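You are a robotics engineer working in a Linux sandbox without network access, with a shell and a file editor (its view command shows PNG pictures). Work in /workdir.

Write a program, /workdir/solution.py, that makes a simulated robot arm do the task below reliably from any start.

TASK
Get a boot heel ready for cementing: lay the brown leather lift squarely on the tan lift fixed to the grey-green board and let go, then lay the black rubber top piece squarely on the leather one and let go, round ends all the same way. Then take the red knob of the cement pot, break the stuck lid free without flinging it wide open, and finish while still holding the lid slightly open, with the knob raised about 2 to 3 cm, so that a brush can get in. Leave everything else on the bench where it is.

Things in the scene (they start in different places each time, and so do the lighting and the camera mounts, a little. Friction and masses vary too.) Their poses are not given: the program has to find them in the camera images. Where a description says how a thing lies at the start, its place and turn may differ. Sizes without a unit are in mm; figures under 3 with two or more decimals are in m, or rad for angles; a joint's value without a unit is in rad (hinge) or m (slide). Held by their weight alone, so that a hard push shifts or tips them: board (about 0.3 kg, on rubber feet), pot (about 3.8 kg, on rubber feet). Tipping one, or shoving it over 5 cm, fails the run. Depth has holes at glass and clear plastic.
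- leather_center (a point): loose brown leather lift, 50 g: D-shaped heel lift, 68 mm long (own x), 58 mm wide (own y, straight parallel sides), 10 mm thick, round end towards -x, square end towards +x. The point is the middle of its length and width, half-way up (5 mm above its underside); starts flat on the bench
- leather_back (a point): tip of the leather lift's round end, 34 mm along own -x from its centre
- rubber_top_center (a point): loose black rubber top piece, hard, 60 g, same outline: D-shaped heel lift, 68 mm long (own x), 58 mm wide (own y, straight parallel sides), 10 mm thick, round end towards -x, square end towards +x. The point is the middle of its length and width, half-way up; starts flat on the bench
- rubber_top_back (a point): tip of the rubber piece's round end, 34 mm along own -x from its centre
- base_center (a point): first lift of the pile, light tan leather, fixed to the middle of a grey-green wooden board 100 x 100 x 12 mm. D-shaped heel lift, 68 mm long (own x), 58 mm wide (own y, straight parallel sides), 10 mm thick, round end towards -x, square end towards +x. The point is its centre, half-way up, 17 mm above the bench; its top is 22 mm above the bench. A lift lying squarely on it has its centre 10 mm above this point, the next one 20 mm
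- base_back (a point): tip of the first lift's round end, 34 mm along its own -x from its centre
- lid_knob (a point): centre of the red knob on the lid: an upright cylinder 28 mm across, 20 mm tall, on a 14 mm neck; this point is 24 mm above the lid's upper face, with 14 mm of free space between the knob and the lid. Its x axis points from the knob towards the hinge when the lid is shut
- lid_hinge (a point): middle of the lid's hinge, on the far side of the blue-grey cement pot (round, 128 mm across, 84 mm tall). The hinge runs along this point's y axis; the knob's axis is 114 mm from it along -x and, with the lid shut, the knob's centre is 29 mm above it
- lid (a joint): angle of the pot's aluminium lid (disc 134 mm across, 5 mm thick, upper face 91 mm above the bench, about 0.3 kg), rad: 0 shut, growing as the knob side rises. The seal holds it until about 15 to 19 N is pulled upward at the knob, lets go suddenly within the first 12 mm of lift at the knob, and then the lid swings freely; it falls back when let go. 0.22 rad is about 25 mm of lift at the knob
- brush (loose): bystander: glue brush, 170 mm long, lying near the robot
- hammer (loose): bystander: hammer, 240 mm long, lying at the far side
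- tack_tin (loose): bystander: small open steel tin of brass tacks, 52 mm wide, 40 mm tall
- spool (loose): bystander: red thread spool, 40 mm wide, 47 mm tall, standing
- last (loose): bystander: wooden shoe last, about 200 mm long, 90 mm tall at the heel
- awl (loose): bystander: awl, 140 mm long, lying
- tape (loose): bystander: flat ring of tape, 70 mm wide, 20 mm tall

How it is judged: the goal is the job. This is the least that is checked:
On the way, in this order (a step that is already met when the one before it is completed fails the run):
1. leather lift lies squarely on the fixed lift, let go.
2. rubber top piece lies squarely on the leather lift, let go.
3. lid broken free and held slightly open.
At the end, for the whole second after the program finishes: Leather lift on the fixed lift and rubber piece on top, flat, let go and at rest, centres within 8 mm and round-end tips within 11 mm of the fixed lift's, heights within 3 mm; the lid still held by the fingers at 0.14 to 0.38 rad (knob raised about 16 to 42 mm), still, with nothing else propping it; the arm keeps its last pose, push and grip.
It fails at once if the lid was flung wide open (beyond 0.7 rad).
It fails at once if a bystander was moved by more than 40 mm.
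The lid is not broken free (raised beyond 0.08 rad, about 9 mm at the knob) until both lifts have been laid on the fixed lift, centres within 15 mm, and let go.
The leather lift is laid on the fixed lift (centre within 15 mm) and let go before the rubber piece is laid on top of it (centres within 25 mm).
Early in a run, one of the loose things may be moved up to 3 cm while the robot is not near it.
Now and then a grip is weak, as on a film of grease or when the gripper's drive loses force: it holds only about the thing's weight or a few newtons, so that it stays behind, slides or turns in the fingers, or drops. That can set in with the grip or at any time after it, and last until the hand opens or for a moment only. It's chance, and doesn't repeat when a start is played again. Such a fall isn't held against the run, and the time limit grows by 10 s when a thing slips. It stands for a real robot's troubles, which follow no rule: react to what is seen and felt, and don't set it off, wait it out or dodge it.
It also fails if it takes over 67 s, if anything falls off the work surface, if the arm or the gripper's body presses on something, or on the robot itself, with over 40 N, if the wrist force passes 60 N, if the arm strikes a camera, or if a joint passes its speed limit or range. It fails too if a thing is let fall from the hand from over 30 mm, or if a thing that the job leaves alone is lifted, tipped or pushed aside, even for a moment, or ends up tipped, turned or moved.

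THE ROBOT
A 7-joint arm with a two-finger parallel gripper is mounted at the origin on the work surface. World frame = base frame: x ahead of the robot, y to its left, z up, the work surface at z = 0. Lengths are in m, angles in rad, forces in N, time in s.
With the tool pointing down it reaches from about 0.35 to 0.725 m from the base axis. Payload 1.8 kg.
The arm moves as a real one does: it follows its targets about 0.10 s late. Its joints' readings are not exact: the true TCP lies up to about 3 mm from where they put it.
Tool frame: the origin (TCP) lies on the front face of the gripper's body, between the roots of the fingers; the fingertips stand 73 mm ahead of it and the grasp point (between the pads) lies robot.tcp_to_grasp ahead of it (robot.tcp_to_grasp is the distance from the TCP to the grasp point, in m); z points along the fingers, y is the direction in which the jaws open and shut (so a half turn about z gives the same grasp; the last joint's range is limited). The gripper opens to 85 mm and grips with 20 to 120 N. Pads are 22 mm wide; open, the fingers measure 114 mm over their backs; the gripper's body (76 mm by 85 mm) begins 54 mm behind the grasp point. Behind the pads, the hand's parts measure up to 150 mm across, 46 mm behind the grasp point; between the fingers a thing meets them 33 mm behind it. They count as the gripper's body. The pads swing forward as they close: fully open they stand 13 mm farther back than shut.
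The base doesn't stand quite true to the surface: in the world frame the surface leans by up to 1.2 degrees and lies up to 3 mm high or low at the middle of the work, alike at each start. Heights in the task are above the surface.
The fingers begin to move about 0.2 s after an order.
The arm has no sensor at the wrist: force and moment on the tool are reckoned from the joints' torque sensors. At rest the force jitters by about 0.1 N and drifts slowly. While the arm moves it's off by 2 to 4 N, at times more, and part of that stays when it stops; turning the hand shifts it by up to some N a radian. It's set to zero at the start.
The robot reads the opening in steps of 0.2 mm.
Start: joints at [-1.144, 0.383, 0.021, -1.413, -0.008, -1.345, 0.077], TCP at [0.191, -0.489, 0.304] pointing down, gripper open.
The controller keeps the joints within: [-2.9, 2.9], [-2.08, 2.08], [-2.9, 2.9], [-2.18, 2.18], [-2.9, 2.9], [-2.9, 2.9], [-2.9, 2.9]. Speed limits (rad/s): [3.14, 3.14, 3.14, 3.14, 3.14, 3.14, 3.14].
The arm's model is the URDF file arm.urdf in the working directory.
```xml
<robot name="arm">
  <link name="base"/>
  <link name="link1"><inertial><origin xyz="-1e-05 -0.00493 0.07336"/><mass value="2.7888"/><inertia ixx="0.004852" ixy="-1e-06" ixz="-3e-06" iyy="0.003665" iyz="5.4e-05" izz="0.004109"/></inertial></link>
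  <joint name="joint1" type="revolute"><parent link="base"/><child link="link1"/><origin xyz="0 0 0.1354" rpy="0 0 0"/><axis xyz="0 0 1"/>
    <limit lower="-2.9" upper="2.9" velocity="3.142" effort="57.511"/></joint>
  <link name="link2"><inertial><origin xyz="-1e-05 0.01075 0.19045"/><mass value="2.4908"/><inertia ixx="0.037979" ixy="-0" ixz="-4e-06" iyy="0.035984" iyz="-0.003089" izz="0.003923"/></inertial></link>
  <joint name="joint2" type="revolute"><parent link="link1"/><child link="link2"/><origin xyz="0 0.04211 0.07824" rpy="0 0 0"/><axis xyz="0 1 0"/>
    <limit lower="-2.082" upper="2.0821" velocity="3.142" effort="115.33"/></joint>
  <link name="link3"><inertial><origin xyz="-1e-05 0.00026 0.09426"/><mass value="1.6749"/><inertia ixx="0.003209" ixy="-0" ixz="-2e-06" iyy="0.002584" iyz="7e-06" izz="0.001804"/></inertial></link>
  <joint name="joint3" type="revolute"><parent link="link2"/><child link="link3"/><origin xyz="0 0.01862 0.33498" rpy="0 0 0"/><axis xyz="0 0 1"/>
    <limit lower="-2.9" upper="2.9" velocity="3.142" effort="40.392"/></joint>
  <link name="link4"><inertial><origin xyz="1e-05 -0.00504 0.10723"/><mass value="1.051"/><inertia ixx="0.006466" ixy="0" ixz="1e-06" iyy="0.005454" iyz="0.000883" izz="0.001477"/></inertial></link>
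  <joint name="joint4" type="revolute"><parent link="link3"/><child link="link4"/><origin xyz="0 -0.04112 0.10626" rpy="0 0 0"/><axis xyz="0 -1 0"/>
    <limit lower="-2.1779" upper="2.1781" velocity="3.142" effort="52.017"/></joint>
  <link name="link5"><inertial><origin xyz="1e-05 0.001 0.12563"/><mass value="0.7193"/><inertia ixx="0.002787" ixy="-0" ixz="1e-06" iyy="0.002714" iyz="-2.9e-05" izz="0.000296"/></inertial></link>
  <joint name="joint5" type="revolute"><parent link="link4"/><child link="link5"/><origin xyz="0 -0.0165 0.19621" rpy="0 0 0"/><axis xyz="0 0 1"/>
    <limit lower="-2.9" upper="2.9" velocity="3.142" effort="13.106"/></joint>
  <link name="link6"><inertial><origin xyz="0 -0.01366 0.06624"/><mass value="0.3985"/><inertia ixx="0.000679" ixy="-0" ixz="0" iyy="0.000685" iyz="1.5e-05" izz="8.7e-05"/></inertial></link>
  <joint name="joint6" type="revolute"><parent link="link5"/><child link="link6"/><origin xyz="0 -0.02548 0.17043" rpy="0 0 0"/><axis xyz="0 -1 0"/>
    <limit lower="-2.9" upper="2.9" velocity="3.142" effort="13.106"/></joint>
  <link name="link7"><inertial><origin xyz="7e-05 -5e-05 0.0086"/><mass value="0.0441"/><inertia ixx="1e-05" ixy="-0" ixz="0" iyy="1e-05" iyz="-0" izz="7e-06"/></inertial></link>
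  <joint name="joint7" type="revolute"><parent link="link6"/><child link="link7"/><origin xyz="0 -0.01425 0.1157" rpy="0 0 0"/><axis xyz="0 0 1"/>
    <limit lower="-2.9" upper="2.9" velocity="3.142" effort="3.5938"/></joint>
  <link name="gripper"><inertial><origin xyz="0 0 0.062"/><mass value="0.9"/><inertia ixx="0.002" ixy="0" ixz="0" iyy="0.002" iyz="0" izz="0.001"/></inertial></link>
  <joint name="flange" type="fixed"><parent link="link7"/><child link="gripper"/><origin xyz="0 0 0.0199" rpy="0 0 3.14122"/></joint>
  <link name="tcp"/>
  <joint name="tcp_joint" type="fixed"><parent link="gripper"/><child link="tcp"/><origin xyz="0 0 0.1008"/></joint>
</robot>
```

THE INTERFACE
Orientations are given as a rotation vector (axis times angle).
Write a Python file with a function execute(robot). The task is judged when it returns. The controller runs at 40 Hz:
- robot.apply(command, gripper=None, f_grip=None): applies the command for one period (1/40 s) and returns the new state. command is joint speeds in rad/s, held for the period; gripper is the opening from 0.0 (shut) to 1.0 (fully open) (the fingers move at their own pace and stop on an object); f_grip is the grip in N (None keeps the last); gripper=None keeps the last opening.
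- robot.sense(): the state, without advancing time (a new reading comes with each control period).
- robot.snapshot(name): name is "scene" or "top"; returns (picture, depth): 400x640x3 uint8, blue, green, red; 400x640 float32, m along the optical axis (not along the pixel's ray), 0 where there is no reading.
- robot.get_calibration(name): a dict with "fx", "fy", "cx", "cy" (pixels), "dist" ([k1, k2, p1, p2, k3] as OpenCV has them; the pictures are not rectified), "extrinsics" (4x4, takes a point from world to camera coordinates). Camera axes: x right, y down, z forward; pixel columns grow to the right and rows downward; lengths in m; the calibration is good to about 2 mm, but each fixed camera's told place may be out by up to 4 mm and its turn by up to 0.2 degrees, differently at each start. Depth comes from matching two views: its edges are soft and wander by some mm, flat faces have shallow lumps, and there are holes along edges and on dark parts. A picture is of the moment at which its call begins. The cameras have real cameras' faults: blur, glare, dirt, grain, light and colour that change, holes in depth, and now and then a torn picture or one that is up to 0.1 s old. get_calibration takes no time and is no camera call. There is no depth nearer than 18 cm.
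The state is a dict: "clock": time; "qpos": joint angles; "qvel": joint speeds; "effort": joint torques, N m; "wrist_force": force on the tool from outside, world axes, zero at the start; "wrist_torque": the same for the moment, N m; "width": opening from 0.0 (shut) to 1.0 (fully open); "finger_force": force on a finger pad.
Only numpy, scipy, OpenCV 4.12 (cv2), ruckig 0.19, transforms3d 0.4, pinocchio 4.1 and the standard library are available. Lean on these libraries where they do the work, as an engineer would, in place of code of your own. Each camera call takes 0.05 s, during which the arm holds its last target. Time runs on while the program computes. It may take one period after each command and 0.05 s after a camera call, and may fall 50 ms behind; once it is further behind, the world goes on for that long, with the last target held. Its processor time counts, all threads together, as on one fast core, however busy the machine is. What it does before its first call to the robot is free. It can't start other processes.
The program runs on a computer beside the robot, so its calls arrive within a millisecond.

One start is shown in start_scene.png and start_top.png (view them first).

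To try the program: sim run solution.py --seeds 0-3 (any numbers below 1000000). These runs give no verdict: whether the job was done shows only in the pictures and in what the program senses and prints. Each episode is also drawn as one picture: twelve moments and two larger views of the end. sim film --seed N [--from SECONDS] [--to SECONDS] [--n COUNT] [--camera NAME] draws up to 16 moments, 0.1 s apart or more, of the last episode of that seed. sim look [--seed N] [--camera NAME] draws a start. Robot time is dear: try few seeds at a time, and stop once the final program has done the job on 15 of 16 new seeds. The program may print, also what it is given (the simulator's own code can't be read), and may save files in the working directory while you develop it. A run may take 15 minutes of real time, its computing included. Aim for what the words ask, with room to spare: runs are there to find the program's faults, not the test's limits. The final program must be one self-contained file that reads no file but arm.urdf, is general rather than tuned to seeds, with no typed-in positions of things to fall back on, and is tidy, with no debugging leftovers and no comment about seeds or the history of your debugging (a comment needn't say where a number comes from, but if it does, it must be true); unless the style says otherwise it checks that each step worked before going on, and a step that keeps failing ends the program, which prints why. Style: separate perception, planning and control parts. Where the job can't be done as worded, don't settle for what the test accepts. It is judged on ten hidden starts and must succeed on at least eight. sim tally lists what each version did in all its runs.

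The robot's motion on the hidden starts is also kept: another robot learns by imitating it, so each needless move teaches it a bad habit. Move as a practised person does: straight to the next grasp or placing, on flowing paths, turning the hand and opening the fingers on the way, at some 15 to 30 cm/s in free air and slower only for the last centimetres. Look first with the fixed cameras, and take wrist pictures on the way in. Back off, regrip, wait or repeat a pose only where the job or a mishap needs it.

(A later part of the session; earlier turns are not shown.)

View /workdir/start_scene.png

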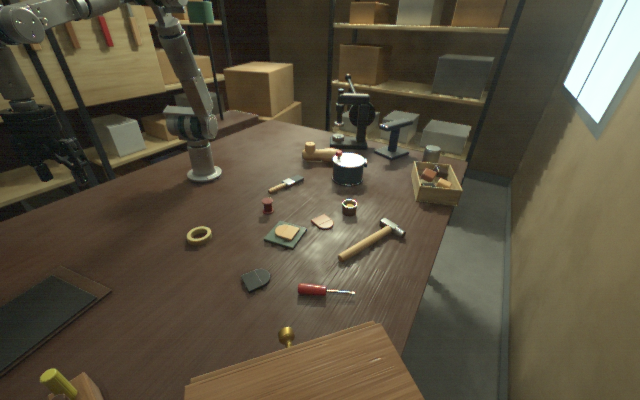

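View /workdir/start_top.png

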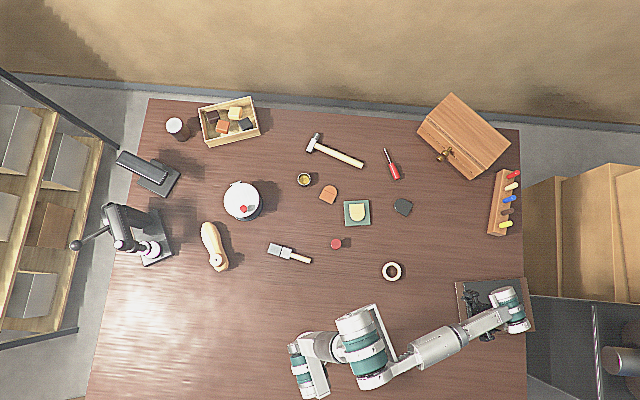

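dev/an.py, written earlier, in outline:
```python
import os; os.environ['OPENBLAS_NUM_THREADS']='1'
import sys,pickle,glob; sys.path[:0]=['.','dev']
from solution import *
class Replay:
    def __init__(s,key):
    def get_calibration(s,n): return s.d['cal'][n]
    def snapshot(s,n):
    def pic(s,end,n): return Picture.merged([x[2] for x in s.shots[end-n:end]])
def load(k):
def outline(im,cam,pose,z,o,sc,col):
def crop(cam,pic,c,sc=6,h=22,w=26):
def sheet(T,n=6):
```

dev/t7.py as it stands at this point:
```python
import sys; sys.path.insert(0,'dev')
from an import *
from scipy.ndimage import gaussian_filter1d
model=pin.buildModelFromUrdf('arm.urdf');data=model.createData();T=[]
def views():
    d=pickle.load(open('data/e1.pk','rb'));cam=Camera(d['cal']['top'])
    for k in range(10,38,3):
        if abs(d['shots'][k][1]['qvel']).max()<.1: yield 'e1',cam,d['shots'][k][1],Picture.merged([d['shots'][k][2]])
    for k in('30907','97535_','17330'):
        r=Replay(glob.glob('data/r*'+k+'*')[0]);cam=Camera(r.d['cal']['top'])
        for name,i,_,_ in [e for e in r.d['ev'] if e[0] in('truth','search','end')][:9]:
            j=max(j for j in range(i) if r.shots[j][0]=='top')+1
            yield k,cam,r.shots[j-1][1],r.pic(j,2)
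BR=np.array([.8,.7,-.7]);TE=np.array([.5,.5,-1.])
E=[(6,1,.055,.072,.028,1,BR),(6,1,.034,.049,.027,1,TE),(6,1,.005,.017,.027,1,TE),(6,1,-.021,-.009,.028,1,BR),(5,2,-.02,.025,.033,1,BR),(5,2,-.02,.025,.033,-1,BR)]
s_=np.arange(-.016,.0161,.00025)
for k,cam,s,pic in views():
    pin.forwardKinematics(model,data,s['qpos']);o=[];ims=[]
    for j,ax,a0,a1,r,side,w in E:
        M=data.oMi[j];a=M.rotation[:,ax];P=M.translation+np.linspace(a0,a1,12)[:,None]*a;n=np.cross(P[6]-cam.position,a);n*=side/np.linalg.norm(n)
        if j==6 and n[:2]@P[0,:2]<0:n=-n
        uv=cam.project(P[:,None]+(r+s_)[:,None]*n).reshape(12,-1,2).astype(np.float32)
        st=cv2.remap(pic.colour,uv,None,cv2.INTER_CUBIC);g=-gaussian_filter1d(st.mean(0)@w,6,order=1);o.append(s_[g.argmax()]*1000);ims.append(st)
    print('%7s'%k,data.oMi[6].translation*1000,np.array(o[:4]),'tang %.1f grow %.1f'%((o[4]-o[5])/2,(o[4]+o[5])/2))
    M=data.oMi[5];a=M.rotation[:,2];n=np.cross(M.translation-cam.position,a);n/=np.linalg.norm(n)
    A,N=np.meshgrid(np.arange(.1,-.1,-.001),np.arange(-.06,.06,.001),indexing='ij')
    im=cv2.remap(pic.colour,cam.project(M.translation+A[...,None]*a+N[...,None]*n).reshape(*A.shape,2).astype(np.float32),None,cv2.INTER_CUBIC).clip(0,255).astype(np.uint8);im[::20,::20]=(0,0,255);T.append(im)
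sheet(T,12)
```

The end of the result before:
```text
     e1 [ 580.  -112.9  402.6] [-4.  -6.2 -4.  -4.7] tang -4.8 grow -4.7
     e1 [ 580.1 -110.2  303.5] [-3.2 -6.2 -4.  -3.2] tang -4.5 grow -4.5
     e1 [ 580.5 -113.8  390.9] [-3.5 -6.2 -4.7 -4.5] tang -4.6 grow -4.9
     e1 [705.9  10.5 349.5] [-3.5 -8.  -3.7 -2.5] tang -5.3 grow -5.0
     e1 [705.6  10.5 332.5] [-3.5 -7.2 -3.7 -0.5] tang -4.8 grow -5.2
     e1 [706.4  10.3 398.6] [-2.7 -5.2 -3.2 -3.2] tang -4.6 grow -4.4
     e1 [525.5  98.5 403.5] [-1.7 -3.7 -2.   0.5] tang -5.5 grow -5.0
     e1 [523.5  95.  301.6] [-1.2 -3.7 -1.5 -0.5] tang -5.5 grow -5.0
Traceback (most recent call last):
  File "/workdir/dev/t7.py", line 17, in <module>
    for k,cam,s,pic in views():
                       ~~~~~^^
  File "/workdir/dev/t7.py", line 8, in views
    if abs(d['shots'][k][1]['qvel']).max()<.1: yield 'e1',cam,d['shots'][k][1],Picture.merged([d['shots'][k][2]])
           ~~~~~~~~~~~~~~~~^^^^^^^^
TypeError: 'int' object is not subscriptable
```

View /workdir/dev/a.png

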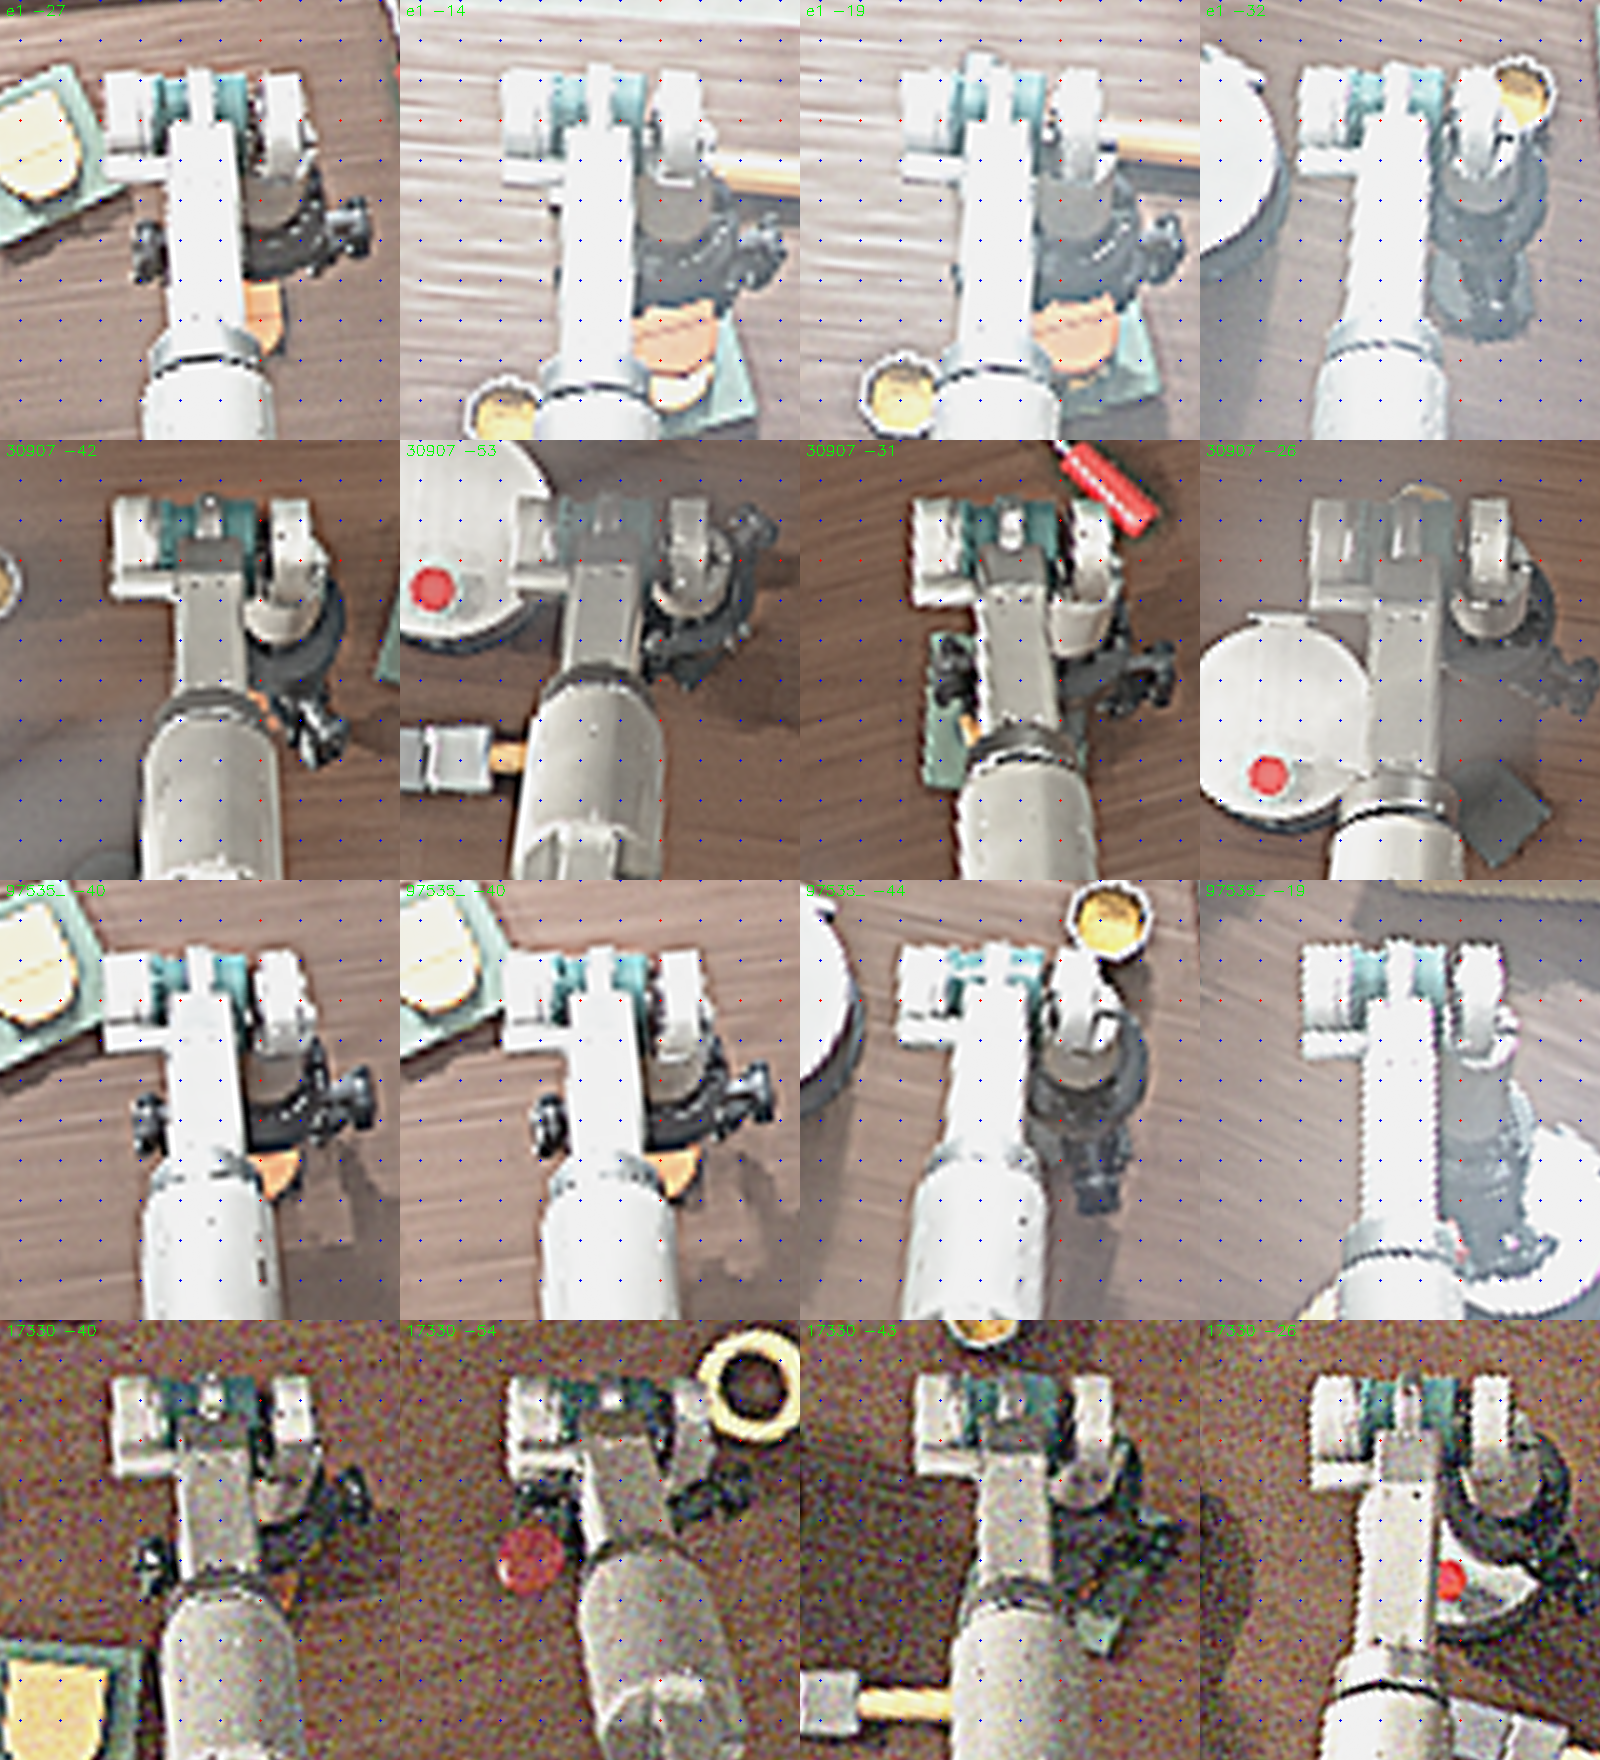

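```bash
cd /workdir; sed -i 's/range(10,38,3)/range(10,35,3)/' dev/t7.py; python3 dev/t7.py
```

View /workdir/dev/a.png

```text
     e1 [ 580.  -112.9  402.6] [-4.  -6.2 -4.  -4.7] tang -4.8 grow -4.7
     e1 [ 580.1 -110.2  303.5] [-3.2 -6.2 -4.  -3.2] tang -4.5 grow -4.5
     e1 [ 580.5 -113.8  390.9] [-3.5 -6.2 -4.7 -4.5] tang -4.6 grow -4.9
     e1 [705.9  10.5 349.5] [-3.5 -8.  -3.7 -2.5] tang -5.3 grow -5.0
     e1 [705.6  10.5 332.5] [-3.5 -7.2 -3.7 -0.5] tang -4.8 grow -5.2
     e1 [706.4  10.3 398.6] [-2.7 -5.2 -3.2 -3.2] tang -4.6 grow -4.4
     e1 [525.5  98.5 403.5] [-1.7 -3.7 -2.   0.5] tang -5.5 grow -5.0
     e1 [523.5  95.  301.6] [-1.2 -3.7 -1.5 -0.5] tang -5.5 grow -5.0
  30907 [567.6 -70.3 296.1] [3.5 1.3 3.5 2.3] tang -0.3 grow -4.0
  30907 [504.4  38.7 457.7] [2.5 2.5 3.  2.3] tang -0.5 grow -4.0
  30907 [430.4  24.3 308.9] [8.5 2.  3.5 2.8] tang -0.5 grow -3.5
  30907 [504.1  38.7 458.2] [2.8 2.5 3.3 2.3] tang -0.8 grow -4.0
  30907 [ 594.4 -206.5  336.6] [2.5 1.  2.8 1.8] tang -0.9 grow -3.9
  30907 [505.   39.8 457.7] [2.8 2.  3.  2.5] tang -0.1 grow -4.1
  30907 [ 597.8 -203.   336. ] [2.5 1.  2.8 2.3] tang -0.3 grow -3.2
  30907 [505.1  40.7 457.6] [2.8 1.8 3.  2.8] tang -0.9 grow -3.9
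  30907 [ 595.1 -199.9  337.3] [2.5 1.3 2.8 2.5] tang -0.1 grow -3.1
 97535_ [ 578.9 -114.   296.5] [-4.  -6.7 -4.2 -3.5] tang -4.8 grow -4.7
 97535_ [ 569.6 -111.4  307.1] [-4.  -6.  -4.2 -3.2] tang -4.6 grow -4.4
 97535_ [524.5  94.3 307.7] [-1.2 -3.5 -1.5 -2.2] tang -5.8 grow -5.0
 97535_ [490.7 319.3 405.7] [ 1.3 -1.   0.8  1. ] tang -4.8 grow -4.5
 97535_ [491.1 321.4 403.3] [2.3 0.8 1.8 2.3] tang -3.3 grow -4.0
 97535_ [564.7 302.2 422.6] [-0.5 -3.  -0.2 -1. ] tang -3.6 grow -6.9
  17330 [ 569.2 -145.9  297. ] [4.  2.3 5.  4. ] tang -0.3 grow -3.5
  17330 [469.4 181.5 457.1] [4.  2.8 4.  4.3] tang -3.8 grow -8.7
  17330 [ 367.4 -204.3  309.5] [4.  2.8 4.3 2.8] tang -1.0 grow -4.0
  17330 [471.5 186.7 457. ] [3.8 3.  4.  3.8] tang -4.3 grow -9.5
  17330 [499.4  -3.5 340.2] [5.  3.8 5.5 4.5] tang 6.9 grow 2.4
  17330 [469.3 182.3 457. ] [3.8 2.  4.3 3.8] tang -3.5 grow -8.7
  17330 [497.6 -27.3 338.6] [4.8 4.3 4.5 4.3] tang 1.3 grow -4.0
  17330 [466.8 173.7 457.2] [4.8 2.3 4.  4. ] tang -4.4 grow -9.6
  17330 [496.4 -39.  339.6] [4.5 4.3 4.8 4. ] tang 1.4 grow -3.9
```

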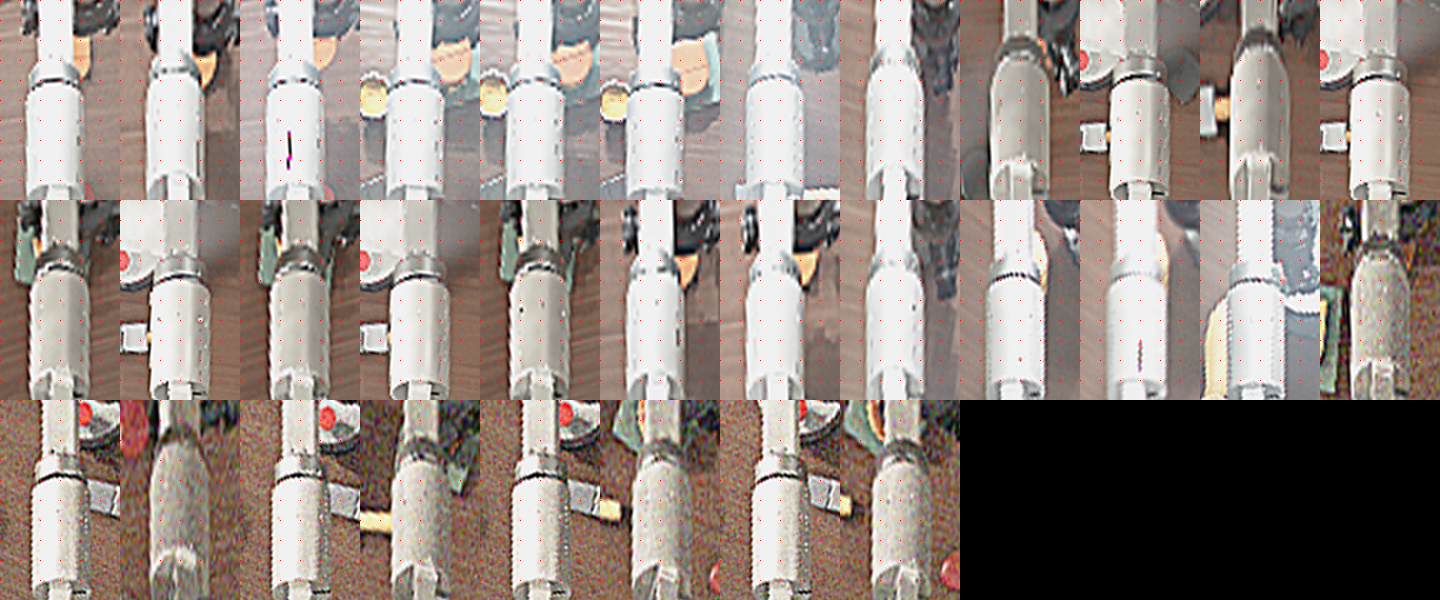

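```bash
cd /workdir; cat > dev/tr.py <<'E'
import sys; sys.path.insert(0,'dev')
from an import *
d=pickle.load(open(sorted(glob.glob('data/r*'+sys.argv[1]+'*'),key=os.path.getmtime)[-1]+'/log.pkl','rb'));L=d['log'];st=int(sys.argv[2]);W=np.array(sys.argv[3:],float).reshape(-1,2)
for i,(v,g,f,s,tg,p) in enumerate(L):
    if i%st==0 and any(a<=s['clock']<=b for a,b in W): print('%.2f'%s['clock'],tg*[1e3,1e3,1e3,57.3,57.3,57.3],'err',(p-L[max(i-4,0)][4])[:5]*[1e3,1e3,1e3,57.3,57.3],'F',s['wrist_force'],'w %.1f f %.1f'%(s['width']*85,s['finger_force']),'%.0f'%(g*85))
E
python3 dev/tr.py 97535_ 2 2.8 5.1 8.2 9.7 16.3 21.8
```

```text
2.81 [ 572.3 -131.2   75.1   -0.9    0.     0. ] err [ 1.1  8.8 -0.6  0.5 -0.3] F [3.  7.6 1.2] w 80.0 f 0.0 80
2.86 [ 573.2 -130.4   62.8   -0.8    0.     0. ] err [-2.1  2.6  3.5  0.5  0.1] F [2.2 3.4 1.3] w 80.0 f 0.0 80
2.91 [ 573.4 -130.2   49.7   -0.7    0.     0. ] err [-0.3 -2.2  6.7  0.2 -0.2] F [1.6 4.9 0.8] w 80.0 f 0.0 80
2.96 [ 573.4 -130.2   36.5   -0.7   -0.    -0. ] err [ 2.4 -4.2  8.6 -0.  -0.6] F [2.  2.4 1.6] w 80.0 f 0.0 80
3.01 [ 573.4 -130.2   24.1   -0.7   -0.    -0. ] err [ 2.5 -6.   9.6  0.1 -0.5] F [1.1 5.4 2.1] w 80.0 f 0.0 80
3.06 [ 573.4 -130.2   13.3   -0.7   -0.    -0. ] err [ 2.8 -4.4  9.6  0.1 -0.5] F [1.6 4.9 1.1] w 80.0 f 0.0 80
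3.11 [ 573.4 -130.2    5.    -0.7   -0.    -0. ] err [ 2.8 -3.4  9.3  0.1 -0.5] F [ 2.7  4.3 -1.3] w 80.0 f 0.0 80
3.16 [ 573.4 -130.2   -0.3   -0.7   -0.    -0. ] err [ 2.6 -3.2  8.7  0.2 -0.4] F [ 3.2  2.8 -1. ] w 80.0 f 0.0 80
3.21 [ 573.4 -130.2   -3.2   -0.7   -0.    -0. ] err [ 2.3 -3.4  7.7  0.1 -0.3] F [ 3.5  3.9 -0.4] w 80.0 f 0.0 80
3.26 [ 573.4 -130.2   -5.1   -0.7   -0.    -0. ] err [ 1.9 -4.1  6.3  0.1 -0.3] F [ 2.7  3.5 -1.1] w 80.0 f 0.0 80
3.31 [ 573.4 -130.2   -6.5   -0.7   -0.    -0. ] err [ 1.4 -4.4  4.9  0.2 -0.2] F [ 0.8  4.7 -0. ] w 80.0 f 0.0 80
3.36 [ 573.4 -130.2   -7.7   -0.7   -0.    -0. ] err [ 1.3 -3.3  3.7  0.1 -0.2] F [0.9 5.4 0. ] w 80.0 f 0.0 80
3.41 [ 573.4 -130.2   -9.    -0.7   -0.    -0. ] err [ 1.1 -3.4  3.1  0.2 -0.2] F [1.7 4.6 1.4] w 80.0 f 0.0 80
3.46 [ 573.4 -130.2  -10.2   -0.7   -0.    -0. ] err [ 0.9 -3.6  2.7  0.1 -0.2] F [1.6 4.  1.7] w 80.0 f 0.0 80
3.51 [ 573.4 -130.2  -11.5   -0.7   -0.    -0. ] err [ 0.7 -3.6  2.4  0.2 -0.1] F [ 2.9  6.  -0.7] w 80.0 f 0.0 80
3.56 [ 573.4 -130.2  -12.7   -0.7   -0.    -0. ] err [ 0.5 -3.2  2.1  0.1 -0.1] F [ 3.5  5.8 -0.8] w 80.0 f 0.0 80
3.61 [ 573.4 -130.2  -14.    -0.7   -0.    -0. ] err [ 0.4 -2.9  1.9  0.2 -0.1] F [ 3.3  5.5 -0.7] w 80.0 f 0.0 80
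3.66 [ 573.4 -130.2  -15.2   -0.7   -0.    -0. ] err [ 0.3 -2.8  1.7  0.2 -0.1] F [ 2.   4.6 -0.7] w 80.0 f 0.0 80
3.71 [ 573.4 -130.2  -16.5   -0.7   -0.    -0. ] err [ 0.2 -2.6  1.5  0.2 -0. ] F [ 2.5  5.2 -1.7] w 80.0 f 0.0 80
3.76 [ 573.4 -130.2  -17.7   -0.7   -0.    -0. ] err [ 0.1 -2.5  1.4  0.2 -0. ] F [2.  6.2 5.2] w 80.0 f 5.6 80
3.91 [ 573.4 -130.2  -14.4   -0.7   -0.    -0. ] err [ 0.1 -2.4  5.2  0.2  0. ] F [0.2 6.2 9.6] w 80.0 f 5.3 0
3.96 [ 573.4 -130.2  -13.4   -0.7   -0.    -0. ] err [ 0.1 -2.4  6.5  0.2 -0. ] F [0.2 6.3 9.4] w 80.0 f 5.1 0
4.01 [ 573.4 -130.2  -11.    -0.7   -0.    -0. ] err [ 0.1 -2.4  3.2  0.2 -0. ] F [0.1 6.4 9.1] w 80.0 f 5.0 0
4.06 [ 573.4 -130.2   -7.9   -0.7   -0.    -0. ] err [ 0.1 -2.4  2.1  0.2  0. ] F [1.8 6.1 7.7] w 80.0 f 4.5 0
4.11 [ 573.4 -130.2   -4.9   -0.7   -0.    -0. ] err [ 0.  -1.8  0.5  0.2  0. ] F [ 3.9  8.  12.7] w 74.5 f 7.8 0
4.16 [ 573.4 -130.2   -2.9   -0.7   -0.    -0. ] err [-0.1 -0.2 -0.4  0.1  0.1] F [ 2.1  6.2 10.7] w 67.6 f 5.8 0
4.21 [ 573.4 -130.2   -2.3   -0.7   -0.    -0. ] err [-0.1  2.6 -1.4  0.1  0.2] F [2.7 5.2 8.5] w 60.6 f 5.5 0
4.26 [ 573.4 -130.2   -2.3   -0.7   -0.    -0. ] err [-0.1  2.2 -1.6  0.1  0.1] F [2.2 1.  8. ] w 56.1 f 42.3 0
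4.31 [ 573.4 -130.2   -2.3   -0.7   -0.    -0. ] err [-0.1  1.2 -1.9  0.1  0.1] F [1.7 6.3 5.2] w 55.7 f 41.9 0
4.36 [ 573.4 -130.2   -1.8   -0.7   -0.    -0. ] err [-0.1  1.2 -1.9  0.1  0.1] F [0.9 6.  4.7] w 55.7 f 43.3 0
4.41 [ 573.4 -130.2   -0.    -0.7   -0.    -0. ] err [-0.1  1.3 -1.8  0.1  0.1] F [0.8 5.2 4.7] w 55.7 f 44.0 0
4.46 [ 573.4 -130.2    4.    -0.7   -0.    -0. ] err [-0.1  1.3 -2.2  0.1  0.1] F [2.4 4.2 0.3] w 55.7 f 40.0 0
4.51 [ 573.4 -130.2   10.4   -0.7   -0.    -0. ] err [-1.5  1.3 -3.8  0.1  0.3] F [ 2.3  3.3 -3.8] w 56.1 f 23.9 0
4.56 [ 573.7 -129.9   18.4   -0.7   -0.    -0. ] err [-3.6  2.1 -6.  -0.1  0.6] F [ 2.5  6.  -3.4] w 57.3 f 4.7 0
4.61 [ 575.  -128.6   27.3   -0.5   -0.    -0. ] err [-5.6  0.6 -6.8 -0.   1. ] F [0.2 3.9 0.3] w 57.5 f 0.0 0
4.66 [ 577.9 -125.9   36.    -0.1   -0.    -0. ] err [-4.5 -1.4 -6.5 -0.2  0.7] F [ 1.   4.2 -2. ] w 52.2 f 0.0 0
4.71 [ 582.4 -121.5   43.4    0.6   -0.    -0. ] err [-4.  -4.7 -5.9 -0.1  0.6] F [ 3.   4.3 -3.1] w 44.5 f 0.0 0
4.76 [ 587.  -117.1   47.8    1.3   -0.    -0. ] err [-4.4 -5.3 -5.8 -0.4  0.6] F [0.6 3.5 1.2] w 36.7 f 0.0 0
4.81 [ 590.4 -113.9   50.1    1.8   -0.    -0. ] err [-4.8 -6.7 -5.3 -0.5  0.5] F [2.4 4.4 0.8] w 28.8 f 0.0 0
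4.86 [ 591.9 -112.4   50.9    2.    -0.    -0. ] err [-4.7 -6.6 -4.1 -0.7  0.4] F [ 2.6  3.1 -0.8] w 20.8 f 0.0 0
4.91 [ 591.8 -112.5   51.     2.    -0.    -0. ] err [-3.3 -5.7 -2.6 -0.6  0.1] F [ 1.7  3.6 -1.2] w 12.9 f 0.0 80
4.96 [ 591.1 -113.2   52.     1.9   -0.    -0. ] err [-1.4 -4.  -0.4 -0.3 -0.1] F [ 2.4  2.3 -0.9] w 4.9 f 0.0 80
5.01 [ 589.1 -115.1   54.8    1.6   -0.    -0. ] err [-0.1  0.1  0.3 -0.1 -0.1] F [ 2.4  6.3 -0.5] w 0.2 f 0.0 80
5.06 [ 586.  -118.1   60.     1.1   -0.    -0. ] err [-0.6  1.4 -0.9  0.   0.1] F [ 1.   4.6 -2.5] w 0.0 f 0.0 80
8.21 [701.6  -7.   50.6  18.1  -0.   -0. ] err [-2.7  1.2 -0.4  0.1 -0.1] F [ 2.   7.8 -0.9] w 55.1 f 42.3 0
8.26 [701.7  -6.8  46.6  18.2  -0.   -0. ] err [-1.9  5.1 -0.4  0.1 -0.2] F [-0.2  5.5 -0.5] w 55.1 f 42.3 0
8.31 [701.7  -6.8  42.6  18.2  -0.   -0. ] err [-1.1  3.4  0.6  0.4 -0. ] F [ 1.8  4.2 -0. ] w 55.1 f 42.2 0
8.36 [701.7  -6.8  39.2  18.2  -0.   -0. ] err [-1.1  1.5  1.7  0.3  0.1] F [0.3 3.5 0. ] w 55.1 f 42.2 0
8.41 [701.7  -6.8  37.4  18.2  -0.   -0. ] err [-0.9  0.5  2.3  0.2  0.2] F [ 1.1  7.5 -1.4] w 55.1 f 42.3 0
8.46 [701.7  -6.8  36.9  18.2  -0.   -0. ] err [-0.3 -1.2  3.   0.1  0.1] F [ 0.4  5.3 -0.2] w 55.1 f 42.3 0
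8.51 [701.7  -6.8  36.9  18.2  -0.   -0. ] err [ 0.8 -3.7  3.4  0.1  0.1] F [1.3 4.6 0.4] w 55.1 f 42.3 0
8.56 [701.7  -6.8  36.9  18.2  -0.   -0. ] err [ 1.3 -2.4  2.7  0.  -0.1] F [0.9 5.4 0.1] w 55.1 f 42.3 0
8.61 [701.7  -6.8  36.9  18.2  -0.   -0. ] err [ 1.3 -1.3  1.9  0.1 -0.1] F [ 0.8  5.7 -0.1] w 55.1 f 42.3 0
8.76 [701.4  -5.7  36.7  18.2  -0.   -0. ] err [ 0.4 -0.1  1.3  0.1 -0. ] F [ 1.1  5.7 -0.4] w 55.1 f 42.3 0
8.81 [702.   -6.1  35.7  18.2  -0.   -0. ] err [ 0.3 -0.6  1.3  0.1  0. ] F [1.1 6.3 0.5] w 55.1 f 42.3 0
8.86 [702.5  -6.5  33.3  18.2  -0.   -0. ] err [ 0.5 -2.6  1.1  0.   0. ] F [0.9 5.4 2. ] w 55.1 f 42.3 0
8.91 [702.6  -6.6  30.1  18.2  -0.   -0. ] err [-0.2 -3.2  1.   0.1  0.2] F [0.4 4.3 0.4] w 55.1 f 42.3 0
8.96 [702.6  -6.6  26.9  18.2  -0.   -0. ] err [-0.7 -2.4  1.3  0.1  0.2] F [-0.2  6.1 -1.6] w 55.1 f 42.3 0
9.01 [702.6  -6.6  24.7  18.2  -0.   -0. ] err [-0.2 -2.   1.9  0.1  0.1] F [ 3.   5.1 -1.2] w 55.1 f 42.3 0
9.06 [702.6  -6.6  23.7  18.2  -0.   -0. ] err [ 0.3 -2.   2.1  0.1  0.1] F [ 2.9  5.4 -0. ] w 55.1 f 42.3 0
9.11 [702.6  -6.6  22.6  18.2  -0.   -0. ] err [ 0.3 -2.2  1.7  0.1  0.1] F [ 0.8  3.2 -0.1] w 55.1 f 42.3 0
9.16 [702.6  -6.6  21.4  18.2  -0.   -0. ] err [ 0.1 -2.   1.   0.1  0.1] F [2.  3.3 1.4] w 55.1 f 42.3 0
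9.21 [702.6  -6.6  20.2  18.2  -0.   -0. ] err [ 0.2 -1.9  1.   0.1  0.1] F [1.7 4.8 1.5] w 55.1 f 42.3 0
9.26 [702.6  -6.6  19.5  18.2  -0.   -0. ] err [ 0.3 -2.1  1.2  0.1  0.1] F [1.2 5.8 0.3] w 55.1 f 42.3 0
9.31 [702.6  -6.6  19.4  18.2  -0.   -0. ] err [ 0.3 -2.3  1.2  0.1  0.1] F [1.  7.1 1.8] w 55.1 f 42.7 0
9.36 [702.6  -6.6  19.4  18.2  -0.   -0. ] err [ 0.3 -2.2  1.5  0.1  0.1] F [1.1 6.5 2.3] w 55.1 f 42.5 80
9.41 [702.6  -6.6  19.4  18.2  -0.   -0. ] err [ 0.2 -2.2  1.5  0.1  0.1] F [0.7 6.7 2.1] w 55.1 f 42.4 80
9.46 [702.6  -6.6  19.4  18.2  -0.   -0. ] err [ 0.3 -2.2  1.5  0.1  0.1] F [0.8 6.2 1.9] w 55.1 f 42.5 80
9.51 [702.6  -6.6  19.4  18.2  -0.   -0. ] err [ 0.3 -2.2  1.5  0.1  0.1] F [0.7 6.2 2.6] w 55.1 f 42.5 80
9.56 [702.6  -6.6  19.4  18.2  -0.   -0. ] err [ 0.4 -2.2  1.3  0.1  0.1] F [1.6 6.2 0.5] w 60.8 f 0.0 80
9.61 [702.6  -6.6  19.4  18.2  -0.   -0. ] err [ 0.2 -1.9  0.6  0.1  0.1] F [1.3 6.6 1. ] w 67.8 f 0.0 80
16.31 [497.  301.1 142.8 -14.6   0.    0. ] err [ 2.  -3.9 -0.4  0.3 -0.2] F [ 2.2  5.3 -1. ] w 56.1 f 0.0 56
16.36 [495.6 303.1 137.  -14.8   0.    0. ] err [-0.5  0.6 -0.4  0.1  0.2] F [ 0.7  4.1 -0.3] w 56.1 f 0.0 56
16.41 [495.2 303.8 129.7 -14.9   0.    0. ] err [ 0.3 -0.5  1.   0.1 -0.2] F [2.4 2.8 1.5] w 56.1 f 0.0 56
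16.46 [495.1 303.8 121.6 -14.9   0.    0. ] err [ 0.8 -1.   4.2  0.1 -0.5] F [2.6 3.9 1.7] w 56.1 f 0.0 56
16.51 [495.1 303.8 113.6 -14.9   0.    0. ] err [ 0.  -0.   5.7 -0.  -0.4] F [1.  3.1 0.8] w 56.1 f 0.0 56
16.56 [495.1 303.8 106.7 -14.9   0.    0. ] err [-0.6  0.3  6.  -0.2 -0.3] F [ 1.8  3.5 -1.1] w 56.1 f 0.0 56
16.61 [495.1 303.8 101.7 -14.9   0.    0. ] err [-0.3 -0.6  6.3 -0.2 -0.4] F [1.8 4.3 0.4] w 56.1 f 0.0 56
16.66 [495.1 303.8  99.1 -14.9   0.    0. ] err [-0.2 -1.1  6.1 -0.3 -0.4] F [1.3 3.7 0.8] w 56.1 f 0.0 56
16.71 [495.1 303.8  98.1 -14.9   0.    0. ] err [-0.2 -1.4  5.2 -0.3 -0.3] F [1.6 3.3 0.5] w 56.1 f 0.0 56
16.76 [495.1 303.8  98.  -14.9   0.    0. ] err [ 0.3 -1.9  3.9 -0.3 -0.3] F [ 2.8  3.4 -0.7] w 56.1 f 0.0 56
16.91 [495.1 303.8  98.  -14.9   0.    0. ] err [ 1.5 -2.6  1.6 -0.2 -0.4] F [ 1.8  3.7 -0.6] w 56.1 f 0.0 0
16.96 [495.1 303.8  98.  -14.9   0.    0. ] err [ 1.8 -2.9  1.5 -0.2 -0.4] F [1.3 3.9 0.1] w 56.1 f 0.0 0
17.01 [495.1 303.8  98.  -14.9   0.    0. ] err [ 1.8 -2.8  1.3 -0.2 -0.4] F [0.9 3.5 0.2] w 56.1 f 0.0 0
17.06 [495.1 303.8  98.  -14.9   0.    0. ] err [ 1.7 -2.5  1.2 -0.1 -0.4] F [1.3 3.3 0.8] w 56.1 f 0.0 0
17.11 [495.1 303.8  98.  -14.9   0.    0. ] err [ 1.7 -2.5  1.1 -0.1 -0.4] F [1.3 3.6 0.6] w 50.2 f 0.0 0
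17.16 [495.1 303.8  98.  -14.9   0.    0. ] err [ 1.7 -2.6  1.  -0.1 -0.4] F [1.2 3.9 1.1] w 42.9 f 0.0 0
17.21 [495.1 303.8  98.  -14.9   0.    0. ] err [ 1.8 -2.5  0.9 -0.1 -0.4] F [1.1 4.9 0.5] w 35.3 f 0.0 0
17.26 [495.1 303.8  98.  -14.9   0.    0. ] err [ 1.6 -2.3  0.8 -0.  -0.4] F [0.9 3.8 1. ] w 27.8 f 0.3 0
17.31 [495.1 303.8  98.  -14.9   0.    0. ] err [ 2.2 -0.7  1.1 -0.  -0.5] F [2.2 2.1 2.4] w 25.5 f 78.5 0
17.36 [495.1 303.8  98.  -14.9   0.    0. ] err [ 2.2 -0.7  1.1  0.1 -0.6] F [3.1 2.1 0.8] w 25.5 f 78.5 0
17.41 [495.2 303.8  98.5 -14.9   0.2   0. ] err [ 2.2 -0.7  1.1  0.1 -0.6] F [2.2 2.9 2.2] w 25.5 f 78.6 0
17.46 [495.3 303.8  99.9 -14.9   1.    0. ] err [ 2.2 -0.7  1.   0.  -0.5] F [2.9 3.9 4.9] w 25.5 f 78.8 0
17.51 [495.6 303.7 101.6 -14.9   1.8   0. ] err [ 2.1 -0.7  0.6  0.1 -0.6] F [ 5.4  2.9 -0.8] w 25.5 f 78.5 0
17.56 [495.8 303.7 103.4 -14.9   2.7   0. ] err [ 1.8 -0.6 -0.7  0.3 -0.9] F [ 5.3  5.  -2.8] w 25.5 f 78.8 0
17.61 [496.1 303.6 105.1 -14.9   3.6   0. ] err [ 1.5 -0.6 -1.8  0.2 -0.9] F [ 5.4  6.  -4.3] w 25.5 f 78.7 0
17.66 [496.4 303.5 106.9 -14.9   4.5   0. ] err [ 1.2 -0.6 -2.7  0.  -0.8] F [ 4.2  6.8 -7.4] w 25.5 f 78.8 0
17.71 [496.7 303.4 108.6 -14.9   5.4   0. ] err [ 0.9 -0.5 -3.7 -0.  -0.7] F [  4.9   7.9 -10.7] w 25.5 f 79.0 0
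17.76 [497.  303.3 110.3 -14.9   6.2   0. ] err [ 0.6 -0.4 -4.7  0.  -0.7] F [  5.4   7.9 -11.6] w 25.5 f 79.1 0
17.81 [497.4 303.2 112.  -14.9   7.1   0. ] err [ 0.3 -0.3 -5.5  0.1 -0.7] F [ 5.3  6.6 -9.8] w 25.5 f 79.2 0
17.86 [497.8 303.1 113.7 -14.9   8.    0. ] err [ 0.2 -0.3 -5.6  0.1 -0.7] F [ 5.8  6.2 -1.3] w 25.5 f 80.3 0
17.91 [498.2 303.  115.4 -14.9   8.9   0. ] err [ 0.8 -0.4 -3.6  0.1 -0.8] F [ 3.4  4.5 -0.6] w 25.5 f 80.2 0
17.96 [498.7 302.9 117.1 -14.9   9.8   0. ] err [ 1.2 -0.5 -2.5  0.  -0.9] F [ 2.9  5.6 -3.2] w 25.5 f 80.2 0
18.01 [499.2 302.8 118.8 -14.9  10.6   0. ] err [ 1.1 -0.5 -2.7 -0.  -0.8] F [ 3.2  5.8 -2.1] w 25.5 f 80.2 0
18.06 [499.7 302.6 120.5 -14.9  11.5   0. ] err [ 1.1 -0.5 -2.6 -0.  -0.8] F [ 4.7  4.5 -2.4] w 25.5 f 80.2 0
18.11 [500.2 302.5 122.1 -14.9  12.3   0. ] err [ 1.  -0.5 -2.7 -0.  -0.8] F [ 5.1  3.8 -1.1] w 25.5 f 80.2 0
18.16 [500.4 302.4 123.  -14.9  12.8   0. ] err [ 1.  -0.5 -2.7 -0.1 -0.8] F [ 3.7  4.2 -0.3] w 25.5 f 80.3 0
18.21 [500.5 302.4 123.1 -14.9  12.9   0. ] err [ 0.9 -0.5 -2.9 -0.1 -0.8] F [ 3.1  3.6 -0.5] w 25.5 f 80.3 0
18.26 [500.5 302.4 123.1 -14.9  12.9   0. ] err [ 0.9 -0.5 -2.7 -0.1 -0.6] F [ 4.8  4.5 -1.4] w 25.5 f 80.2 0
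18.31 [500.5 302.4 123.1 -14.9  12.9   0. ] err [ 1.1 -0.6 -2.1 -0.1 -0.5] F [ 4.8  4.  -2.3] w 25.5 f 80.2 0
18.36 [500.5 302.4 123.1 -14.9  12.9   0. ] err [ 1.3 -0.6 -1.6 -0.1 -0.4] F [ 4.6  5.  -2.1] w 25.5 f 80.2 0
18.41 [500.5 302.4 123.1 -14.9  12.9   0. ] err [ 1.5 -0.7 -1.2 -0.1 -0.4] F [ 5.1  5.1 -2.6] w 25.5 f 80.1 0
18.56 [500.5 302.4 123.1 -14.9  12.9   0. ] err [ 1.7 -0.8 -0.7 -0.  -0.4] F [ 5.1  5.4 -4. ] w 25.5 f 80.1 0
18.61 [500.3 302.4 122.7 -14.9  12.6   0. ] err [ 1.7 -0.8 -0.7 -0.  -0.4] F [ 5.3  5.6 -4. ] w 25.5 f 80.1 0
18.66 [499.9 302.6 121.2 -14.9  11.9   0. ] err [ 1.7 -0.8 -0.7 -0.  -0.4] F [ 4.9  5.2 -3. ] w 25.5 f 80.1 0
18.71 [499.3 302.7 119.3 -14.9  10.9   0. ] err [ 1.8 -0.8 -0.5 -0.1 -0.2] F [ 3.5  4.4 -0.9] w 25.5 f 80.2 0
18.76 [498.8 302.9 117.4 -14.9   9.9   0. ] err [ 1.5 -0.6 -1.1 -0.1  0.2] F [ 4.3  4.5 -1. ] w 25.5 f 80.3 0
18.81 [498.2 303.  115.5 -14.9   8.9   0. ] err [ 1.5 -0.6 -1.  -0.1  0.3] F [ 4.   5.3 -0.1] w 25.5 f 80.3 0
18.86 [497.8 303.1 113.5 -14.9   7.9   0. ] err [ 1.5 -0.6 -0.8 -0.   0.4] F [4.1 4.  0.8] w 25.5 f 80.3 0
18.91 [497.3 303.3 111.6 -14.9   6.9   0. ] err [ 1.6 -0.6 -0.8 -0.   0.3] F [ 4.3  2.9 -0.3] w 25.5 f 80.4 0
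18.96 [496.9 303.4 109.6 -14.9   5.9   0. ] err [ 1.6 -0.6 -0.7  0.   0.3] F [4.9 3.  0.5] w 25.5 f 80.3 0
19.01 [496.5 303.5 107.6 -14.9   4.9   0. ] err [ 1.6 -0.6 -0.7  0.   0.3] F [ 3.6  3.7 -0.5] w 25.5 f 80.3 0
19.06 [496.2 303.6 105.7 -14.9   3.9   0. ] err [ 1.6 -0.6 -0.6  0.   0.3] F [3.9 3.5 2.4] w 25.5 f 80.7 0
19.11 [495.9 303.6 104.3 -14.9   3.2   0. ] err [ 1.9 -0.7  0.3  0.1  0.3] F [3.7 3.6 5.6] w 25.5 f 80.9 0
19.16 [495.9 303.6 104.  -14.9   3.    0. ] err [ 2.2 -0.8  1.5  0.1  0.2] F [2.7 3.3 7.7] w 25.5 f 81.0 0
19.21 [495.9 303.6 104.  -14.9   3.    0. ] err [ 2.5 -0.8  2.3  0.2  0.1] F [3.6 3.  7.8] w 25.5 f 81.0 56
19.26 [495.9 303.6 104.  -14.9   3.    0. ] err [ 2.5 -0.8  2.2  0.2 -0.2] F [4.5 2.8 7.9] w 25.5 f 81.0 56
19.31 [495.9 303.6 104.  -14.9   3.    0. ] err [ 2.4 -0.8  1.9  0.2 -0.3] F [4.8 4.1 7.5] w 25.5 f 81.0 56
19.36 [495.9 303.6 104.  -14.9   3.    0. ] err [ 2.4 -0.8  1.7  0.1 -0.2] F [4.9 4.8 7.4] w 25.5 f 81.0 56
19.41 [495.9 303.6 104.  -14.9   3.    0. ] err [ 2.3 -0.8  1.6  0.  -0.2] F [4.9 4.6 2.1] w 27.8 f 1.8 56
19.46 [495.9 303.6 104.  -14.9   3.    0. ] err [ 1.7 -1.9  0.4  0.2 -0.2] F [ 3.1  1.4 -0.5] w 35.1 f 0.0 56
19.51 [495.9 303.6 104.  -14.9   3.    0. ] err [ 0.4 -2.3 -0.4  0.2 -0.1] F [1.9 2.9 1.3] w 42.4 f 0.0 56
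19.56 [495.9 303.6 104.  -14.9   3.    0. ] err [ 0.7 -2.3 -0.6  0.2 -0.2] F [ 3.1  2.6 -0.1] w 49.8 f 0.0 56
19.61 [495.9 303.6 103.9 -14.9   3.    0. ] err [ 0.7 -2.2 -0.8  0.2 -0.2] F [1.5 3.7 0.5] w 55.5 f 0.0 56
19.66 [495.8 303.6 103.5 -14.9   2.8   0. ] err [ 0.8 -2.  -0.9  0.2 -0.2] F [1.4 3.8 0.2] w 56.1 f 0.0 56
19.71 [495.6 303.7 102.  -14.9   2.    0. ] err [ 0.9 -2.3 -1.1  0.1 -0.2] F [ 1.1  3.5 -0.1] w 56.1 f 0.0 56
19.76 [495.4 303.8 100.  -14.9   1.    0. ] err [ 1.2 -2.5 -1.3 -0.  -0.2] F [ 1.6  4.  -1.2] w 56.1 f 0.0 56
19.81 [495.2 303.8  98.5 -14.9   0.3   0. ] err [ 2.7 -4.7 -0.7 -0.  -0.3] F [ 2.5  1.9 -0. ] w 56.1 f 0.0 56
19.86 [495.1 303.8  98.  -14.9   0.    0. ] err [ 2.8 -4.8  0.1 -0.1 -0. ] F [ 2.7  1.8 -2.3] w 56.1 f 0.0 56
19.91 [495.1 303.8  98.  -14.9   0.    0. ] err [ 1.2 -3.   0.2 -0.1  0.3] F [3.3 4.3 0.1] w 56.1 f 0.0 56
20.06 [495.1 303.8  98.  -14.9   0.    0. ] err [-1.8 -0.2 -0.2  0.3  0. ] F [ 0.1  3.4 -1.4] w 56.1 f 0.0 0
20.11 [495.1 303.8  98.  -14.9   0.    0. ] err [ 0.5 -2.5  0.3  0.3 -0.3] F [ 2.2  4.3 -1.5] w 56.1 f 0.0 0
20.16 [495.1 303.8  98.  -14.9   0.    0. ] err [ 1.1 -3.   0.3 -0.  -0.2] F [ 2.3  4.9 -1.1] w 56.1 f 0.0 0
20.21 [495.1 303.8  98.  -14.9   0.    0. ] err [ 2.5 -5.   0.5  0.1 -0.5] F [1.6 2.1 0.5] w 56.1 f 0.0 0
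20.26 [495.1 303.8  98.  -14.9   0.    0. ] err [ 1.8 -3.3  0.4 -0.1 -0.3] F [ 1.5  3.1 -2.5] w 50.2 f 0.0 0
20.31 [495.1 303.8  98.  -14.9   0.    0. ] err [ 1.2 -2.4  0.3  0.1 -0.3] F [ 2.6  3.1 -2.6] w 42.9 f 0.0 0
20.36 [495.1 303.8  98.  -14.9   0.    0. ] err [ 1.  -1.7  0.6  0.2 -0.4] F [ 0.9  4.1 -2. ] w 35.3 f 0.0 0
20.41 [495.1 303.8  98.  -14.9   0.    0. ] err [ 0.3 -0.7  0.5  0.2 -0.3] F [ 2.5  3.3 -1.2] w 27.8 f 0.9 0
20.46 [495.1 303.8  98.  -14.9   0.    0. ] err [ 0.2 -0.3  0.7  0.3 -0.4] F [ 3.   3.7 -1.1] w 25.9 f 78.5 0
20.51 [495.1 303.8  98.  -14.9   0.    0. ] err [ 0.2 -0.3  0.7  0.3 -0.3] F [ 3.   3.3 -0.7] w 25.9 f 78.5 0
20.56 [495.2 303.8  98.5 -14.9   0.2   0. ] err [ 0.2 -0.3  0.7  0.3 -0.3] F [ 3.2  2.9 -0.4] w 25.9 f 78.5 0
20.61 [495.3 303.8  99.9 -14.9   1.    0. ] err [ 0.2 -0.3  0.7  0.3 -0.3] F [ 3.5  2.8 -0.1] w 25.9 f 78.5 0
20.66 [495.6 303.7 101.6 -14.9   1.8   0. ] err [ 0.2 -0.3  0.3  0.3 -0.5] F [ 5.7  2.1 -5.5] w 25.9 f 78.8 0
20.71 [495.8 303.7 103.4 -14.9   2.7   0. ] err [ 0.1 -0.3 -0.1  0.3 -0.7] F [ 3.   4.7 -2.2] w 25.9 f 78.9 0
20.76 [496.1 303.6 105.1 -14.9   3.6   0. ] err [ 0.4 -0.4  0.4  0.3 -0.9] F [ 3.1  3.1 -4. ] w 25.9 f 78.9 0
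20.81 [496.4 303.5 106.9 -14.9   4.5   0. ] err [ 0.4 -0.4  0.3  0.3 -0.9] F [ 4.6  3.6 -4.5] w 25.9 f 78.9 0
20.86 [496.7 303.4 108.6 -14.9   5.4   0. ] err [ 0.4 -0.4  0.2  0.2 -1. ] F [ 3.8  5.1 -6.8] w 25.9 f 78.9 0
20.91 [497.  303.3 110.3 -14.9   6.2   0. ] err [ 0.4 -0.4  0.2  0.2 -1. ] F [ 3.   5.7 -5.3] w 25.9 f 78.9 0
20.96 [497.4 303.2 112.  -14.9   7.1   0. ] err [ 0.4 -0.4  0.2  0.2 -1. ] F [ 4.6  5.4 -4.4] w 25.9 f 78.9 0
21.01 [497.8 303.1 113.7 -14.9   8.    0. ] err [ 0.4 -0.4  0.1  0.2 -1. ] F [ 4.8  5.4 -4.7] w 25.9 f 78.9 0
21.06 [498.2 303.  115.4 -14.9   8.9   0. ] err [ 0.3 -0.4  0.1  0.2 -1. ] F [ 3.6  2.4 -4.1] w 25.9 f 78.9 0
21.11 [498.7 302.9 117.1 -14.9   9.8   0. ] err [ 0.3 -0.4  0.1  0.2 -1. ] F [ 3.3  3.7 -5.2] w 25.9 f 78.9 0
21.16 [499.2 302.8 118.8 -14.9  10.6   0. ] err [ 0.3 -0.4  0.   0.2 -1. ] F [ 5.3  4.8 -5.4] w 25.9 f 78.9 0
21.21 [499.7 302.6 120.5 -14.9  11.5   0. ] err [ 0.3 -0.4 -0.   0.2 -1. ] F [ 4.7  3.4 -5.7] w 25.9 f 79.0 0
21.26 [500.2 302.5 122.1 -14.9  12.3   0. ] err [ 0.3 -0.4 -0.1  0.2 -1. ] F [ 2.6  6.2 -5.2] w 25.9 f 79.0 0
21.31 [500.4 302.4 123.  -14.9  12.8   0. ] err [ 0.3 -0.4 -0.1  0.2 -1. ] F [ 3.4  5.3 -3.6] w 25.9 f 79.0 0
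21.36 [500.5 302.4 123.1 -14.9  12.9   0. ] err [ 0.2 -0.4 -0.2  0.2 -1. ] F [ 1.6  4.2 -3.8] w 25.9 f 79.0 0
21.41 [500.5 302.4 123.1 -14.9  12.9   0. ] err [ 0.2 -0.5 -0.1  0.2 -0.8] F [ 3.   5.4 -2.8] w 25.9 f 79.0 0
21.46 [500.5 302.4 123.1 -14.9  12.9   0. ] err [ 0.4 -0.5  0.4  0.2 -0.6] F [ 2.   6.  -2.9] w 25.9 f 79.0 0
21.51 [500.5 302.4 123.1 -14.9  12.9   0. ] err [ 0.5 -0.5  0.7  0.2 -0.5] F [ 2.2  5.3 -3.6] w 25.9 f 79.0 0
21.56 [500.5 302.4 123.1 -14.9  12.9   0. ] err [ 0.5 -0.5  0.6  0.2 -0.5] F [ 3.8  4.7 -3.4] w 25.9 f 79.0 0
21.71 [500.5 302.4 123.1 -14.9  12.9   0. ] err [ 0.4 -0.5  0.5  0.2 -0.4] F [ 2.3  5.  -2.8] w 25.9 f 79.1 0
21.76 [500.5 302.4 123.1 -14.9  12.9   0. ] err [ 0.3 -0.5  0.5  0.2 -0.3] F [ 2.7  5.3 -2.5] w 25.9 f 79.1 0
```

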